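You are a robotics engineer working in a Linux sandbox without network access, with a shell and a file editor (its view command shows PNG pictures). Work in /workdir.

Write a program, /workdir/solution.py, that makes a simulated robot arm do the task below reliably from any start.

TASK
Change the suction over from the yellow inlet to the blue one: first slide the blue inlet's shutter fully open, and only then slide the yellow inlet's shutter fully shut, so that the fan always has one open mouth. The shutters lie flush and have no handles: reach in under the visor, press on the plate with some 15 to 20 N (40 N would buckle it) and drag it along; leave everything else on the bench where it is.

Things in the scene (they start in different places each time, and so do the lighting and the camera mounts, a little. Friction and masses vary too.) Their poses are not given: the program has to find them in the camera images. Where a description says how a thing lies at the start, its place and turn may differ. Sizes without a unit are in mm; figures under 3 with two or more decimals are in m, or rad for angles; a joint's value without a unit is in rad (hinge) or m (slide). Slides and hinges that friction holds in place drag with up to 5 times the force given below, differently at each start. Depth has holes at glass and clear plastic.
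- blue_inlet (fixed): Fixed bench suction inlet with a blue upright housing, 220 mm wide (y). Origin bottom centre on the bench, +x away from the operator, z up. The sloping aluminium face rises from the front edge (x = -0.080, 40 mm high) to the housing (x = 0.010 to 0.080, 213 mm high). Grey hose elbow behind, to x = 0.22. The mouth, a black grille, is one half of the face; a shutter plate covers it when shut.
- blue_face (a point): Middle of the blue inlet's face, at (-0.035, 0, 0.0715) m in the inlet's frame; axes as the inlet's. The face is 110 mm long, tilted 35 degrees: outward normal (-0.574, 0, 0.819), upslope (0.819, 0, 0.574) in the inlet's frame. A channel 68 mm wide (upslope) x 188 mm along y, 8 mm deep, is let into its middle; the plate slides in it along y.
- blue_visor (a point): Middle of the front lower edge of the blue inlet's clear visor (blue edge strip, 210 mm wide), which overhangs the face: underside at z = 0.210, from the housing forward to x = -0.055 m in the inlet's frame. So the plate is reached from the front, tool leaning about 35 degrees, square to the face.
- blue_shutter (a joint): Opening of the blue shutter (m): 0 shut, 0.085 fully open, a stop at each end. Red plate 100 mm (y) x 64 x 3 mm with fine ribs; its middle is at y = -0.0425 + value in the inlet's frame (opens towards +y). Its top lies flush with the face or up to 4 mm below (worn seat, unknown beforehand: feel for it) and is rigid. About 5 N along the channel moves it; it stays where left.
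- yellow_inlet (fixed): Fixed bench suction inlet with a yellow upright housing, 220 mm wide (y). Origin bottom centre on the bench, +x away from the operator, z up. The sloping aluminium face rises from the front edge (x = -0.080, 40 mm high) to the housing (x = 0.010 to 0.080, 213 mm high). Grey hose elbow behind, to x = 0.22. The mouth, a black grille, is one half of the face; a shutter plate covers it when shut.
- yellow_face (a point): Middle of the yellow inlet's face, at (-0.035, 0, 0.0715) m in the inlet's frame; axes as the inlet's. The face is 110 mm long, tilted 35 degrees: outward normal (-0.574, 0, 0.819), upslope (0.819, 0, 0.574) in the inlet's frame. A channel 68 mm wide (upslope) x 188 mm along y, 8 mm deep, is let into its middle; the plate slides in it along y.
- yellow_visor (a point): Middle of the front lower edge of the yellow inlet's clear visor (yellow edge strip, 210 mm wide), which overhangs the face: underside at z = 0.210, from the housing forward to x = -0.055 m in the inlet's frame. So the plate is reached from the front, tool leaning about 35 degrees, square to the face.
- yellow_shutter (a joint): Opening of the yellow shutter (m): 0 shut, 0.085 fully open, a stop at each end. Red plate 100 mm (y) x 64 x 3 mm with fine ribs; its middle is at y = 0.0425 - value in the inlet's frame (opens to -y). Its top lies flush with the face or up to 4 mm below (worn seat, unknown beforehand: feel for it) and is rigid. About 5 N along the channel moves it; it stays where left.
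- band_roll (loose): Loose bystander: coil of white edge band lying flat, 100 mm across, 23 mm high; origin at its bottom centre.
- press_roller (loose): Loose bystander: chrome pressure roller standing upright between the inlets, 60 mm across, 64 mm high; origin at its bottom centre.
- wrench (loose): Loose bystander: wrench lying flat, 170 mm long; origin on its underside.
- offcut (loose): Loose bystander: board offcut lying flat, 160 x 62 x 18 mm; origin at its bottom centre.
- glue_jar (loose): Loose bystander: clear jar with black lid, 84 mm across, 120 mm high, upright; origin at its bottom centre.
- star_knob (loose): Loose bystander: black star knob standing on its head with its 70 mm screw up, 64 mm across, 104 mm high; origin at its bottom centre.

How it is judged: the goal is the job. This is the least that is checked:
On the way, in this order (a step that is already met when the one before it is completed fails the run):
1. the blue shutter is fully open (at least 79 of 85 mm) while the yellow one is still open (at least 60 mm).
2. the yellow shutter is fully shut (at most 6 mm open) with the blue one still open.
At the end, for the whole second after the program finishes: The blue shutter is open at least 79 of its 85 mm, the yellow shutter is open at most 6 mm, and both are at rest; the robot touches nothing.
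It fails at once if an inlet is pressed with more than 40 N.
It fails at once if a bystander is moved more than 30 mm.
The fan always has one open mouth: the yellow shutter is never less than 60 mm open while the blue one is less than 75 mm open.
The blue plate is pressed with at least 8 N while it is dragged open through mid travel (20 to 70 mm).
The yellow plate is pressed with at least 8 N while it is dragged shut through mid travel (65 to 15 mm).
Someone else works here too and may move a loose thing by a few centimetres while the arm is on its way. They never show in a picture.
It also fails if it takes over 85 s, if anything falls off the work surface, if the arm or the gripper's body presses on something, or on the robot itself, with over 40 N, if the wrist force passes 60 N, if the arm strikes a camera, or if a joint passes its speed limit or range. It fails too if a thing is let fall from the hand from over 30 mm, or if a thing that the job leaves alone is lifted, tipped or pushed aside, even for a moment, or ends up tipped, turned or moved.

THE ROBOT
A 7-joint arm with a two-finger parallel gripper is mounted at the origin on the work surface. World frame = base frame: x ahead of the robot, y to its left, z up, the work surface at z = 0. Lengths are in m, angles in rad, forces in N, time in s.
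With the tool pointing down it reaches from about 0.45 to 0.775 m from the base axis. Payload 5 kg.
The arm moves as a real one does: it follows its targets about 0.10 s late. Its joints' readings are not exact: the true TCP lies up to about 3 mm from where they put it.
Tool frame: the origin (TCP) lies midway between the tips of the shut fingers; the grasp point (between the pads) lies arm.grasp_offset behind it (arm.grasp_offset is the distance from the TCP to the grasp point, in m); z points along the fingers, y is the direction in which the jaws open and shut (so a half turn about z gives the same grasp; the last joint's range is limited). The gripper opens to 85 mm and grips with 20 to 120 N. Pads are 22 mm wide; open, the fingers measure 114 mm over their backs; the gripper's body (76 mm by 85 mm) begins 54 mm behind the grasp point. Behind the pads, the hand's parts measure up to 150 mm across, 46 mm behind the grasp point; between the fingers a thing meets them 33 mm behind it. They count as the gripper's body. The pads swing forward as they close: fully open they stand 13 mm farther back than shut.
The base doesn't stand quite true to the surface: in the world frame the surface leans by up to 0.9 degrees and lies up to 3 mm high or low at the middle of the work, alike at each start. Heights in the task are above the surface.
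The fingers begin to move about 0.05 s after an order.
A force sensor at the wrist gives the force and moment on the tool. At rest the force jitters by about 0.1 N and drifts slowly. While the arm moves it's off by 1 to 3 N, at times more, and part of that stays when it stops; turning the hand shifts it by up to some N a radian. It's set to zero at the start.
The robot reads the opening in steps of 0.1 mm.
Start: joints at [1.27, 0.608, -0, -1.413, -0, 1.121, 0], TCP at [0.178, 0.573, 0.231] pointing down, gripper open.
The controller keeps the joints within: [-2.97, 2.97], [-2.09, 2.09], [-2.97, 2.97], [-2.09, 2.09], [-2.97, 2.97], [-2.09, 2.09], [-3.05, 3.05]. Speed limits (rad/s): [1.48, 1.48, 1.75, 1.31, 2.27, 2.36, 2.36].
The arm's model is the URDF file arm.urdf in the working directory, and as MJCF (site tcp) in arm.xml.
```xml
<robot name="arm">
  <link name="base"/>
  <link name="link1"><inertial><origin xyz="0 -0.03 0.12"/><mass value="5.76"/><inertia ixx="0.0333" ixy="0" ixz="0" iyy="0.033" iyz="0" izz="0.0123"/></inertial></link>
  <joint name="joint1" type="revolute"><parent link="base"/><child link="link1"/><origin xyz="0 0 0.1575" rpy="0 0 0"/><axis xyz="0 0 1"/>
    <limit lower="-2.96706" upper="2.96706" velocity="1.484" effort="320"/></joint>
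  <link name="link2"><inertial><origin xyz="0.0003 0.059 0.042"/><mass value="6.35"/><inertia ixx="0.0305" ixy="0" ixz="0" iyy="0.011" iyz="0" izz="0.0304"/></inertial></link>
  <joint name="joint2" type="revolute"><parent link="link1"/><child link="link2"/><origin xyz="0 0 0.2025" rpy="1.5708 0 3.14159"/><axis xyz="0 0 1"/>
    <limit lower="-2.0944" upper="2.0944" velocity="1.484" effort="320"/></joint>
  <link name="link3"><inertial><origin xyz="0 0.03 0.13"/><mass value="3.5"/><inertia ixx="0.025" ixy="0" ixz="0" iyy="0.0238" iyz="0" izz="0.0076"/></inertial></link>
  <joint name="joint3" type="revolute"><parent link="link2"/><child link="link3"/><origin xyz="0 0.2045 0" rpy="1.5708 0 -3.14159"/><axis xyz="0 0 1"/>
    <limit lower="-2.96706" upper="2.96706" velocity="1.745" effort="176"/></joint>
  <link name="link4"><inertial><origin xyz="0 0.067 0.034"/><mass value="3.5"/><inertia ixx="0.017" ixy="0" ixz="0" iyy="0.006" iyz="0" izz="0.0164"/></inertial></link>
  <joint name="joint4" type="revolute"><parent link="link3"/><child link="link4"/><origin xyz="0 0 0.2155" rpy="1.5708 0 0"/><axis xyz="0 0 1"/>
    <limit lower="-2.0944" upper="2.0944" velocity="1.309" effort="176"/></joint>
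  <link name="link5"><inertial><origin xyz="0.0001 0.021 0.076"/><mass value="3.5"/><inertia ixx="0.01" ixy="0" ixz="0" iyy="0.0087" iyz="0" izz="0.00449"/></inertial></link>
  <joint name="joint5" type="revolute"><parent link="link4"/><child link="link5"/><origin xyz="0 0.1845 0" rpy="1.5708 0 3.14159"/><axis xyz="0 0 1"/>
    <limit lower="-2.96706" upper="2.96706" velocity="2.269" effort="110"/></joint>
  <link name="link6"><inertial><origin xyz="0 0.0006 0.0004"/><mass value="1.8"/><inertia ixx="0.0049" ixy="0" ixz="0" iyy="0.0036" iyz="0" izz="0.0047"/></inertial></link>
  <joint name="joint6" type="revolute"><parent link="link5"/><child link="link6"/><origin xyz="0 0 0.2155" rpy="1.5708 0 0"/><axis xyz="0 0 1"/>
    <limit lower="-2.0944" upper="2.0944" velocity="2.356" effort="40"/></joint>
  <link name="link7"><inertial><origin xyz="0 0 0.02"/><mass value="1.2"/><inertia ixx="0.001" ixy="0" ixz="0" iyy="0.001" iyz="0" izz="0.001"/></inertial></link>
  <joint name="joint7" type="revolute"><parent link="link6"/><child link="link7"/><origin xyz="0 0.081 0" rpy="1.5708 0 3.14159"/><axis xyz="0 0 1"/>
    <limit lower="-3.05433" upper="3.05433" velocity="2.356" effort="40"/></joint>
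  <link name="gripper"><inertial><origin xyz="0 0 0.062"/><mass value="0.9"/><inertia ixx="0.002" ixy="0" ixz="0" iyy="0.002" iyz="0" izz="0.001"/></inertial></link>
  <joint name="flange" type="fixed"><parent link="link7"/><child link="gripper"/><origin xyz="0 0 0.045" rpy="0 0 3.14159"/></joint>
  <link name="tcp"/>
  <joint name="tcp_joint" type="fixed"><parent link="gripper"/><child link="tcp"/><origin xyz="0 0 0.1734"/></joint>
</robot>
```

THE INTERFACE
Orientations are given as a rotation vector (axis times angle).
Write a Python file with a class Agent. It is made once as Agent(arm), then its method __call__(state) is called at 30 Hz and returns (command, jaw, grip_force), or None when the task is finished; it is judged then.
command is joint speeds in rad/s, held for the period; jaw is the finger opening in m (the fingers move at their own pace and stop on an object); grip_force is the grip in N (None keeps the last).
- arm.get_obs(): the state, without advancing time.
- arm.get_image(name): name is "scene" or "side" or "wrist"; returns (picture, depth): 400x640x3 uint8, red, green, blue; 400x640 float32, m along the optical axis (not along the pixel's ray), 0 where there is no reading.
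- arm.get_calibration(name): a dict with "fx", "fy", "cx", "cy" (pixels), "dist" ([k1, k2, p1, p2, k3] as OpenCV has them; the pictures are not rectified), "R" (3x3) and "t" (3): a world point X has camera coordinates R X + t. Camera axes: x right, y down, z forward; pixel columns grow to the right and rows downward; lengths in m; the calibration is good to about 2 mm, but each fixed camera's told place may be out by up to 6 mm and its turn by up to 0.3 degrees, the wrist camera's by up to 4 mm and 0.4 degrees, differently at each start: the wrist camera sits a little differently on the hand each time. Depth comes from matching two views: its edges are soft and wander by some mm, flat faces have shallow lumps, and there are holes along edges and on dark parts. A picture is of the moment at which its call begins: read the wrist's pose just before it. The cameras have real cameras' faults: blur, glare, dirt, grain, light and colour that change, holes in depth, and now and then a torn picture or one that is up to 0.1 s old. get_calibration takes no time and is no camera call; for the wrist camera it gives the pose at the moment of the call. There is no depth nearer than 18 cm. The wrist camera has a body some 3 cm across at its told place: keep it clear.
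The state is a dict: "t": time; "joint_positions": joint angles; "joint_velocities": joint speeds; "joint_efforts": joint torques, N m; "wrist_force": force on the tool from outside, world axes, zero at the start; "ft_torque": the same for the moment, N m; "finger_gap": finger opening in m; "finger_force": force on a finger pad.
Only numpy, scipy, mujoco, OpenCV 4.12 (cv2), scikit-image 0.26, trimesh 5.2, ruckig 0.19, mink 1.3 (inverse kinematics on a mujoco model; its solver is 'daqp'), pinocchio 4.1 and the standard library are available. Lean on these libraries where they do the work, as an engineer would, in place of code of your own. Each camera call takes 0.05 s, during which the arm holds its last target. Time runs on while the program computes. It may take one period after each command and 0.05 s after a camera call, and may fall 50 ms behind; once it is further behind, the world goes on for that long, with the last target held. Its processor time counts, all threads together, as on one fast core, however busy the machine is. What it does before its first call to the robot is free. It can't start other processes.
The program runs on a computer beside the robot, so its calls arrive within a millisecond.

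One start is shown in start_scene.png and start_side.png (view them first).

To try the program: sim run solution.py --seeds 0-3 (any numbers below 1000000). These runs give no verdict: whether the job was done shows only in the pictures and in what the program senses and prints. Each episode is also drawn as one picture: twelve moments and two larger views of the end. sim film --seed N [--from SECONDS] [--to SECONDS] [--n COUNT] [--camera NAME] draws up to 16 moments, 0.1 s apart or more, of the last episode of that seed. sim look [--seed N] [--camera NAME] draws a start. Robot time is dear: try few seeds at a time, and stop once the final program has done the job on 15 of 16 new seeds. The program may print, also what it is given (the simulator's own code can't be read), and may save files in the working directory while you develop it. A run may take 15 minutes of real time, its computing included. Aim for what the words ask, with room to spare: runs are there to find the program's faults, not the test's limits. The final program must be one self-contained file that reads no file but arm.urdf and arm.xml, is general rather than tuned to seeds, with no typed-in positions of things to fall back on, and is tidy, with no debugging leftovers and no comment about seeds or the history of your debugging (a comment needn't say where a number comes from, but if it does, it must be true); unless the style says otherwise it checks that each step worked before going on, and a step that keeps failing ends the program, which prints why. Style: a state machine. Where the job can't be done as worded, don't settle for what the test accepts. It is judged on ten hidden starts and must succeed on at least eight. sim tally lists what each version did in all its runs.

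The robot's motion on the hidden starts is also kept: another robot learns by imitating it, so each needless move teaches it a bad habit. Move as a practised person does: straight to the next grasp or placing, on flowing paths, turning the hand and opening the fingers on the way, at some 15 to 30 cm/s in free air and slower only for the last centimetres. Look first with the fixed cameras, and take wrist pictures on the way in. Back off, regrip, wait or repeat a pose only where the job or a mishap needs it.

View /workdir/start_scene.png

View /workdir/start_side.png

```bash
cd /workdir; ls -la; cat arm.xml; sim --help; nproc
```

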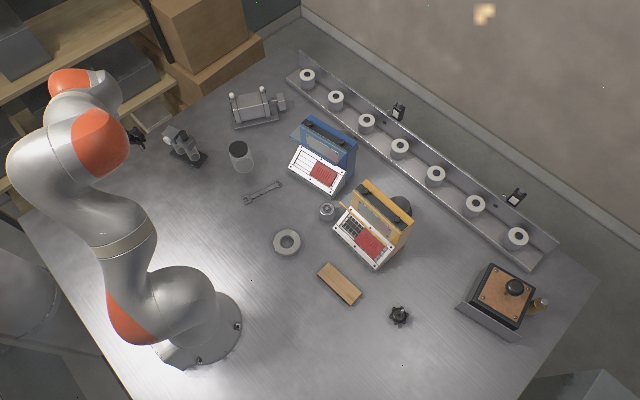

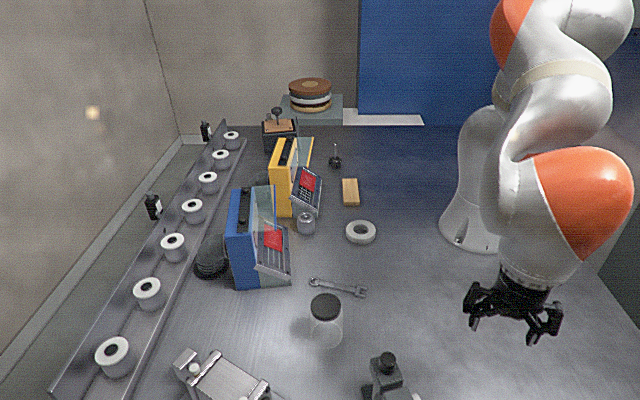

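```text
total 888
drwxr-xr-x  3 agent agent   4096 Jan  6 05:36 .
drwxr-xr-x 23 root  root    4096 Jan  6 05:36 ..
-rw-r--r--  1 agent agent   3293 Jan  1  1970 arm.urdf
-rw-r--r--  1 agent agent   2247 Jan  1  1970 arm.xml
drwxr-xr-x  2 agent agent   4096 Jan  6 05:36 pics
-rw-r--r--  1 agent agent 345643 Jan  1  1970 start_scene.png
-rw-r--r--  1 agent agent 539283 Jan  1  1970 start_side.png
<mujoco model="arm">
  <compiler angle="radian" eulerseq="XYZ"/>
  <worldbody>
    <body name="link1" pos="0 0 0.1575" euler="0 0 0">
      <joint name="joint1" axis="0 0 1" range="-2.96706 2.96706" armature="6.59"/>
      <inertial pos="0 -0.03 0.12" mass="5.76" fullinertia="0.0333 0.033 0.0123 0 0 0"/>
      <body name="link2" pos="0 0 0.2025" euler="1.5708 0 3.14159">
        <joint name="joint2" axis="0 0 1" range="-2.0944 2.0944" armature="6.58"/>
        <inertial pos="0.0003 0.059 0.042" mass="6.35" fullinertia="0.0305 0.011 0.0304 0 0 0"/>
        <body name="link3" pos="0 0.2045 0" euler="1.5708 0 -3.14159">
          <joint name="joint3" axis="0 0 1" range="-2.96706 2.96706" armature="3.12"/>
          <inertial pos="0 0.03 0.13" mass="3.5" fullinertia="0.025 0.0238 0.0076 0 0 0"/>
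          <body name="link4" pos="0 0 0.2155" euler="1.5708 0 0">
            <joint name="joint4" axis="0 0 1" range="-2.0944 2.0944" armature="3.12"/>
            <inertial pos="0 0.067 0.034" mass="3.5" fullinertia="0.017 0.006 0.0164 0 0 0"/>
            <body name="link5" pos="0 0.1845 0" euler="1.5708 0 3.14159">
              <joint name="joint5" axis="0 0 1" range="-2.96706 2.96706" armature="1.76"/>
              <inertial pos="0.0001 0.021 0.076" mass="3.5" fullinertia="0.01 0.0087 0.00449 0 0 0"/>
              <body name="link6" pos="0 0 0.2155" euler="1.5708 0 0">
                <joint name="joint6" axis="0 0 1" range="-2.0944 2.0944" armature="0.512"/>
                <inertial pos="0 0.0006 0.0004" mass="1.8" fullinertia="0.0049 0.0036 0.0047 0 0 0"/>
                <body name="link7" pos="0 0.081 0" euler="1.5708 0 3.14159">
                  <joint name="joint7" axis="0 0 1" range="-3.05433 3.05433" armature="0.504"/>
                  <inertial pos="0 0 0.02" mass="1.2" fullinertia="0.001 0.001 0.001 0 0 0"/>
                  <body name="gripper" pos="0 0 0.045" euler="0 0 3.14159">
                    <inertial pos="0 0 0.062" mass="0.9" diaginertia="0.002 0.002 0.001"/>
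                    <site name="tcp" pos="0 0 0.1734"/>
                  </body>
                </body>
              </body>
            </body>
          </body>
        </body>
      </body>
    </body>
  </worldbody>
</mujoco>usage: sim [-h] {run,look,film,tally} ...

positional arguments:
  {run,look,film,tally}

options:
  -h, --help            show this help message and exit
4
```

```bash
cd /workdir; for c in run look film tally; do sim $c --help; done; ls pics; sim tally
```

```text
usage: sim run [-h] [--seeds SEEDS] [--film] program

positional arguments:
  program

options:
  -h, --help     show this help message and exit
  --seeds SEEDS
  --film
usage: sim look [-h] [--seed SEED] [--camera CAMERA]

options:
  -h, --help       show this help message and exit
  --seed SEED
  --camera CAMERA
usage: sim film [-h] [--seed SEED] [--from START] [--to STOP] [--n N]
                [--camera CAMERA]

options:
  -h, --help       show this help message and exit
  --seed SEED
  --from START
  --to STOP
  --n N
  --camera CAMERA
usage: sim tally [-h] [program]

positional arguments:
  program

options:
  -h, --help  show this help message and exit
no runs yet
```

```bash
cd /workdir; mkdir -p dev; cat > dev/grab.py <<'E'
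import numpy as np, pickle, os, glob
class Agent:
    def __init__(s, arm):
        s.arm=arm
        d={'obs':arm.get_obs(),'go':arm.grasp_offset}
        for n in ('scene','side','wrist'):
            d[n]=[arm.get_image(n) for _ in range(2)]
            d[n+'_cal']=arm.get_calibration(n)
        k=len(glob.glob('/workdir/dev/g*.pkl'))
        import time
        pickle.dump(d,open('/workdir/dev/g%d.pkl'%(time.time_ns()%10**12),'wb'))
        print(d['obs'],d['go'],[d[n+'_cal'] for n in ('scene','side','wrist')], dir(arm))
    def __call__(s,st): return None
E
sim run dev/grab.py --seeds 0-5; ls dev pics
```

```text
seed 0: ran (1.6 s)
  peaks (forces smoothed over 0.04 s; joint_speed as a share of its limit): {'wrist_N': 0.03, 'joint_speed': 0.0}
  printed:
    {'t': 0.0, 'joint_positions': array([ 1.26999880e+00,  6.07799501e-01,  2.12892509e-06, -1.41319921e+00,
            2.46060415e-08,  1.12059626e+00,  2.04872417e-06]), 'joint_velocities': array([-2.45455449e-03, -9.52103476e-04, -2.26871656e-03,  7.98488437e-05,
            1.04313983e-03,  3.31985197e-03,  2.49684407e-04]), 'joint_efforts': array([-7.78938839e-01, -5.84657855e+01, -7.43156386e-01,  2.38314654e+01,
           -6.80434496e-01,  1.17091197e-02,  6.78317120e-02]), 'wrist_force': array([0., 0., 0.]), 'ft_torque': array([-0.00388701, -0.00251426, -0.00584667]), 'finger_force': 0.0, 'finger_gap': 0.08542799999999999} 0.0187 [{'fx': 385.01666666666665, 'fy': 385.1333333333334, 'cx': 322.5444444444445, 'cy': 201.2722222222222, 'dist': array([ 5.900e-03, -4.444e-02, -1.500e-04, -7.000e-05,  3.001e-02]), 'R': array([[ 0.75205555, -0.65886795, -0.01747796],
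           [-0.59491808, -0.66716915, -0.44828318],
           [ 0.28369866,  0.34753181, -0.89372071]]), 't': array([-0.39038726,  0.37684425,  1.32410649])}, {'fx': 366.73, 'fy': 366.79, 'cx': 320.78, 'cy': 191.74, 'dist': array([-3.283e-02,  3.659e-02, -2.300e-04,  3.000e-05, -1.260e-02]), 'R': array([[-0.99726699, -0.0690262 ,  0.02634246],
           [-0.06125734,  0.57318198, -0.81713521],
           [ 0.04130471, -0.81651565, -0.57584383]]), 't': array([0.53783862, 0.15141401, 1.22969072])}, {'fx': 363.55555555555554, 'fy': 365.12222222222226, 'cx': 319.5, 'cy': 199.5, 'dist': array([-0.05181,  0.055  ,  0.     ,  0.     ,  0.     ]), 'R': array([[ 9.55459603e-01, -2.95120660e-01, -8.61533950e-04],
           [-2.84195829e-01, -9.20869355e-01,  2.66893914e-01],
           [-7.95592681e-02, -2.54761509e-01, -9.63725530e-01]]), 't': array([0.01351454, 0.54471802, 0.53906258])}] ['IKError', '__class__', '__delattr__', '__dict__', '__dir__', '__doc__', '__eq__', '__format__', '__ge__', '__getattribute__', '__getstate__', '__gt__', '__hash__', '__init__', '__init_subclass__', '__le__', '__lt__', '__module__', '__ne__', '__new__', '__reduce__', '__reduce_ex__', '__repr__', '__setattr__', '__sizeof__', '__str__', '__subclasshook__', '__weakref__', 'get_calibration', 'get_image', 'get_obs', 'grasp_offset']
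seed 1: ran (1.6 s)
  peaks (forces smoothed over 0.04 s; joint_speed as a share of its limit): {'wrist_N': 0.03, 'joint_speed': 0.0}
  printed:
    {'t': 0.0, 'joint_positions': array([ 1.27000012e+00,  6.07800712e-01,  2.86215257e-07, -1.41320053e+00,
            3.97865070e-07,  1.12059975e+00, -5.62977861e-07]), 'joint_velocities': array([-2.09730813e-03, -4.48256350e-05,  2.39225604e-03,  2.19330078e-03,
            1.34980252e-03,  1.46546446e-03,  9.49595140e-04]), 'joint_efforts': array([-7.69047974e-01, -5.83921881e+01, -7.07775419e-01,  2.39190749e+01,
           -6.14874842e-01,  3.99756881e-02,  6.66793743e-02]), 'wrist_force': array([0., 0., 0.]), 'ft_torque': array([ 0.00576956, -0.01320048,  0.0039055 ]), 'finger_force': 0.0, 'finger_gap': 0.08542799999999999} 0.0187 [{'fx': 385.01666666666665, 'fy': 385.1333333333334, 'cx': 322.5444444444445, 'cy': 201.2722222222222, 'dist': array([ 5.900e-03, -4.444e-02, -1.500e-04, -7.000e-05,  3.001e-02]), 'R': array([[ 0.78257513, -0.62245517, -0.01121326],
           [-0.55183731, -0.68522874, -0.47532848],
           [ 0.28818702,  0.37816814, -0.87973695]]), 't': array([-0.40162376,  0.36723775,  1.2922621 ])}, {'fx': 366.73, 'fy': 366.79, 'cx': 320.78, 'cy': 191.74, 'dist': array([-3.283e-02,  3.659e-02, -2.300e-04,  3.000e-05, -1.260e-02]), 'R': array([[-0.99914903, -0.04037289, -0.00844087],
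           [-0.016644  ,  0.58190095, -0.81308933],
           [ 0.03773852, -0.81225692, -0.58207774]]), 't': array([0.54027342, 0.12126505, 1.25250245])}, {'fx': 363.55555555555554, 'fy': 365.12222222222226, 'cx': 319.5, 'cy': 199.5, 'dist': array([-0.05181,  0.055  ,  0.     ,  0.     ,  0.     ]), 'R': array([[ 9.55459603e-01, -2.95120660e-01, -8.61533950e-04],
           [-2.84195829e-01, -9.20869355e-01,  2.66893914e-01],
           [-7.95592681e-02, -2.54761509e-01, -9.63725530e-01]]), 't': array([0.01351357, 0.54471858, 0.53905997])}] ['IKError', '__class__', '__delattr__', '__dict__', '__dir__', '__doc__', '__eq__', '__format__', '__ge__', '__getattribute__', '__getstate__', '__gt__', '__hash__', '__init__', '__init_subclass__', '__le__', '__lt__', '__module__', '__ne__', '__new__', '__reduce__', '__reduce_ex__', '__repr__', '__setattr__', '__sizeof__', '__str__', '__subclasshook__', '__weakref__', 'get_calibration', 'get_image', 'get_obs', 'grasp_offset']
seed 2: ran (1.6 s)
  peaks (forces smoothed over 0.04 s; joint_speed as a share of its limit): {'wrist_N': 0.03, 'joint_speed': 0.0}
  printed:
    {'t': 0.0, 'joint_positions': array([ 1.27000190e+00,  6.07800757e-01,  1.13604020e-06, -1.41319934e+00,
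           -1.03970850e-06,  1.12060081e+00,  3.17608431e-07]), 'joint_velocities': array([ 0.00151137,  0.00092991,  0.0012186 , -0.00170119,  0.00104822,
            0.00021892,  0.00019442]), 'joint_efforts': array([-7.80266565e-01, -5.84597422e+01, -8.17772594e-01,  2.38306626e+01,
           -6.60271696e-01,  1.67040724e-02, -1.17755417e-02]), 'wrist_force': array([0., 0., 0.]), 'ft_torque': array([ 0.00145304,  0.00758062, -0.00412869]), 'finger_force': 0.0, 'finger_gap': 0.08542799999999999} 0.0187 [{'fx': 385.01666666666665, 'fy': 385.1333333333334, 'cx': 322.5444444444445, 'cy': 201.2722222222222, 'dist': array([ 5.900e-03, -4.444e-02, -1.500e-04, -7.000e-05,  3.001e-02]), 'R': array([[ 0.72537345, -0.687722  , -0.02952652],
           [-0.62628809, -0.64156064, -0.44290312],
           [ 0.28565116,  0.33976227, -0.89608315]]), 't': array([-0.39383435,  0.39566437,  1.30290179])}, {'fx': 366.73, 'fy': 366.79, 'cx': 320.78, 'cy': 191.74, 'dist': array([-3.283e-02,  3.659e-02, -2.300e-04,  3.000e-05, -1.260e-02]), 'R': array([[-0.9969581 , -0.07699878,  0.01207234],
           [-0.05497045,  0.58485938, -0.80926989],
           [ 0.05525217, -0.80747179, -0.58731296]]), 't': array([0.55412255, 0.14945802, 1.25959691])}, {'fx': 363.55555555555554, 'fy': 365.12222222222226, 'cx': 319.5, 'cy': 199.5, 'dist': array([-0.05181,  0.055  ,  0.     ,  0.     ,  0.     ]), 'R': array([[ 9.55459603e-01, -2.95120660e-01, -8.61533950e-04],
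           [-2.84195829e-01, -9.20869355e-01,  2.66893914e-01],
           [-7.95592681e-02, -2.54761509e-01, -9.63725530e-01]]), 't': array([0.01351854, 0.54472423, 0.53905526])}] ['IKError', '__class__', '__delattr__', '__dict__', '__dir__', '__doc__', '__eq__', '__format__', '__ge__', '__getattribute__', '__getstate__', '__gt__', '__hash__', '__init__', '__init_subclass__', '__le__', '__lt__', '__module__', '__ne__', '__new__', '__reduce__', '__reduce_ex__', '__repr__', '__setattr__', '__sizeof__', '__str__', '__subclasshook__', '__weakref__', 'get_calibration', 'get_image', 'get_obs', 'grasp_offset']
seed 3: ran (1.6 s)
  peaks (forces smoothed over 0.04 s; joint_speed as a share of its limit): {'wrist_N': 0.03, 'joint_speed': 0.0}
  printed:
    {'t': 0.0, 'joint_positions': array([ 1.27000062e+00,  6.07800520e-01, -1.83694710e-07, -1.41319949e+00,
            2.17623287e-06,  1.12059906e+00,  7.34260863e-07]), 'joint_velocities': array([ 0.00023615,  0.00141207, -0.00072757, -0.00113238, -0.00013537,
           -0.00187539, -0.00012417]), 'joint_efforts': array([ -0.70554599, -58.42831352,  -0.77934819,  23.76344954,
            -0.66218509,   0.05942187,   0.08203947]), 'wrist_force': array([0., 0., 0.]), 'ft_torque': array([-0.00383989, -0.00533814, -0.00816295]), 'finger_force': 0.0, 'finger_gap': 0.08542799999999999} 0.0187 [{'fx': 385.01666666666665, 'fy': 385.1333333333334, 'cx': 322.5444444444445, 'cy': 201.2722222222222, 'dist': array([ 5.900e-03, -4.444e-02, -1.500e-04, -7.000e-05,  3.001e-02]), 'R': array([[ 0.75985158, -0.64995244, -0.01368933],
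           [-0.58567489, -0.67526259, -0.44833621],
           [ 0.28215333,  0.34868648, -0.89376017]]), 't': array([-0.41256128,  0.37048709,  1.31110574])}, {'fx': 366.73, 'fy': 366.79, 'cx': 320.78, 'cy': 191.74, 'dist': array([-3.283e-02,  3.659e-02, -2.300e-04,  3.000e-05, -1.260e-02]), 'R': array([[-0.99771688, -0.06534773,  0.01705001],
           [-0.05032759,  0.55106764, -0.83294153],
           [ 0.04503513, -0.83189791, -0.55309828]]), 't': array([0.52329026, 0.16678916, 1.24529904])}, {'fx': 363.55555555555554, 'fy': 365.12222222222226, 'cx': 319.5, 'cy': 199.5, 'dist': array([-0.05181,  0.055  ,  0.     ,  0.     ,  0.     ]), 'R': array([[ 9.55459603e-01, -2.95120660e-01, -8.61533950e-04],
           [-2.84195829e-01, -9.20869355e-01,  2.66893914e-01],
           [-7.95592681e-02, -2.54761509e-01, -9.63725530e-01]]), 't': array([0.01351608, 0.54471952, 0.53906167])}] ['IKError', '__class__', '__delattr__', '__dict__', '__dir__', '__doc__', '__eq__', '__format__', '__ge__', '__getattribute__', '__getstate__', '__gt__', '__hash__', '__init__', '__init_subclass__', '__le__', '__lt__', '__module__', '__ne__', '__new__', '__reduce__', '__reduce_ex__', '__repr__', '__setattr__', '__sizeof__', '__str__', '__subclasshook__', '__weakref__', 'get_calibration', 'get_image', 'get_obs', 'grasp_offset']
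seed 4: ran (1.6 s)
  peaks (forces smoothed over 0.04 s; joint_speed as a share of its limit): {'wrist_N': 0.03, 'joint_speed': 0.0}
  printed:
    {'t': 0.0, 'joint_positions': array([ 1.27000043e+00,  6.07800768e-01,  7.62919610e-07, -1.41319843e+00,
            6.73493588e-07,  1.12059897e+00, -2.13309644e-06]), 'joint_velocities': array([-0.00071788, -0.0010252 , -0.00136702,  0.00065602,  0.0008016 ,
           -0.0008783 , -0.0001305 ]), 'joint_efforts': array([-7.53854850e-01, -5.85193049e+01, -8.06243077e-01,  2.38441595e+01,
           -6.95665477e-01,  1.13593588e-01, -2.96045092e-02]), 'wrist_force': array([0., 0., 0.]), 'ft_torque': array([ 0.015162  , -0.01088998,  0.01628225]), 'finger_force': 0.0, 'finger_gap': 0.08542799999999999} 0.0187 [{'fx': 385.01666666666665, 'fy': 385.1333333333334, 'cx': 322.5444444444445, 'cy': 201.2722222222222, 'dist': array([ 5.900e-03, -4.444e-02, -1.500e-04, -7.000e-05,  3.001e-02]), 'R': array([[ 0.77286269, -0.63423046, -0.02085624],
           [-0.57474232, -0.68568315, -0.4466653 ],
           [ 0.26898797,  0.35719791, -0.89445801]]), 't': array([-0.37984568,  0.37730548,  1.30978187])}, {'fx': 366.73, 'fy': 366.79, 'cx': 320.78, 'cy': 191.74, 'dist': array([-3.283e-02,  3.659e-02, -2.300e-04,  3.000e-05, -1.260e-02]), 'R': array([[-0.99963833, -0.02192201,  0.01557704],
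           [-0.02550421,  0.58908205, -0.80767065],
           [ 0.00852961, -0.80777581, -0.5894281 ]]), 't': array([0.51760961, 0.14207435, 1.25490331])}, {'fx': 363.55555555555554, 'fy': 365.12222222222226, 'cx': 319.5, 'cy': 199.5, 'dist': array([-0.05181,  0.055  ,  0.     ,  0.     ,  0.     ]), 'R': array([[ 9.55459603e-01, -2.95120660e-01, -8.61533950e-04],
           [-2.84195829e-01, -9.20869355e-01,  2.66893914e-01],
           [-7.95592681e-02, -2.54761509e-01, -9.63725530e-01]]), 't': array([0.01351132, 0.54471711, 0.53905977])}] ['IKError', '__class__', '__delattr__', '__dict__', '__dir__', '__doc__', '__eq__', '__format__', '__ge__', '__getattribute__', '__getstate__', '__gt__', '__hash__', '__init__', '__init_subclass__', '__le__', '__lt__', '__module__', '__ne__', '__new__', '__reduce__', '__reduce_ex__', '__repr__', '__setattr__', '__sizeof__', '__str__', '__subclasshook__', '__weakref__', 'get_calibration', 'get_image', 'get_obs', 'grasp_offset']
seed 5: ran (1.6 s)
  peaks (forces smoothed over 0.04 s; joint_speed as a share of its limit): {'wrist_N': 0.03, 'joint_speed': 0.0}
  printed:
    {'t': 0.0, 'joint_positions': array([ 1.27000072e+00,  6.07799367e-01,  4.19345685e-07, -1.41320150e+00,
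            9.24500943e-07,  1.12059731e+00, -2.53329734e-06]), 'joint_velocities': array([-1.20980272e-03, -2.10588951e-03,  4.97448604e-04,  4.17651151e-05,
            9.41477523e-04, -3.47013443e-03, -1.54693091e-03]), 'joint_efforts': array([-7.23157547e-01, -5.85371805e+01, -7.38789869e-01,  2.37295731e+01,
           -7.08946307e-01, -1.57372932e-03,  9.78657094e-02]), 'wrist_force': array([0., 0., 0.]), 'ft_torque': array([-0.00128136,  0.0034298 ,  0.00549801]), 'finger_force': 0.0, 'finger_gap': 0.08542799999999999} 0.0187 [{'fx': 385.01666666666665, 'fy': 385.1333333333334, 'cx': 322.5444444444445, 'cy': 201.2722222222222, 'dist': array([ 5.900e-03, -4.444e-02, -1.500e-04, -7.000e-05,  3.001e-02]), 'R': array([[ 0.76359196, -0.64569264, -0.00288652],
           [-0.57246634, -0.67491363, -0.46558982],
           [ 0.29867977,  0.35717308, -0.88499592]]), 't': array([-0.4180881 ,  0.38206364,  1.3045463 ])}, {'fx': 366.73, 'fy': 366.79, 'cx': 320.78, 'cy': 191.74, 'dist': array([-3.283e-02,  3.659e-02, -2.300e-04,  3.000e-05, -1.260e-02]), 'R': array([[-0.99866709, -0.04992376, -0.01310188],
           [-0.01773065,  0.57022117, -0.82129985],
           [ 0.04847335, -0.81997282, -0.5703463 ]]), 't': array([0.53617375, 0.14615216, 1.24615623])}, {'fx': 363.55555555555554, 'fy': 365.12222222222226, 'cx': 319.5, 'cy': 199.5, 'dist': array([-0.05181,  0.055  ,  0.     ,  0.     ,  0.     ]), 'R': array([[ 9.55459603e-01, -2.95120660e-01, -8.61533950e-04],
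           [-2.84195829e-01, -9.20869355e-01,  2.66893914e-01],
           [-7.95592681e-02, -2.54761509e-01, -9.63725530e-01]]), 't': array([0.01351942, 0.54472392, 0.5390572 ])}] ['IKError', '__class__', '__delattr__', '__dict__', '__dir__', '__doc__', '__eq__', '__format__', '__ge__', '__getattribute__', '__getstate__', '__gt__', '__hash__', '__init__', '__init_subclass__', '__le__', '__lt__', '__module__', '__ne__', '__new__', '__reduce__', '__reduce_ex__', '__repr__', '__setattr__', '__sizeof__', '__str__', '__subclasshook__', '__weakref__', 'get_calibration', 'get_image', 'get_obs', 'grasp_offset']
6 run
dev:
g813526109693.pkl
g813532215417.pkl
g813542969595.pkl
g813667043674.pkl
g818214759076.pkl
g818403264121.pkl
grab.py

pics:
```

```bash
cd /workdir; cat > dev/v.py <<'E'
import pickle,glob,cv2,numpy as np
fs=sorted(glob.glob('dev/g*.pkl'))
rows=[];r2=[]
for f in fs:
    d=pickle.load(open(f,'rb'))
    im,dp=d['scene'][0]
    a=cv2.resize(im[90:310,230:470],None,fx=2.6,fy=2.6,interpolation=cv2.INTER_CUBIC)
    rows.append(a)
    im,dp=d['side'][0]
    r2.append(cv2.resize(im[110:330,170:410],None,fx=2.6,fy=2.6,interpolation=cv2.INTER_CUBIC))
for n,r in (('a',rows),('b',r2)):
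    cv2.imwrite('dev/%s.png'%n,np.vstack([np.hstack(r[:3]),np.hstack(r[3:6])])[...,::-1])
d=pickle.load(open(fs[0],'rb'))
o=[]
for n in ('scene','side','wrist'):
    im,dp=d[n][0]
    c=cv2.applyColorMap(np.uint8(dp*1000%256),cv2.COLORMAP_TURBO);c[dp==0]=0
    o.append(np.hstack([im[...,::-1],c]))
cv2.imwrite('dev/c.png',np.vstack(o))
E
python3 dev/v.py
```

View /workdir/dev/a.png

View /workdir/dev/b.png

View /workdir/dev/c.png

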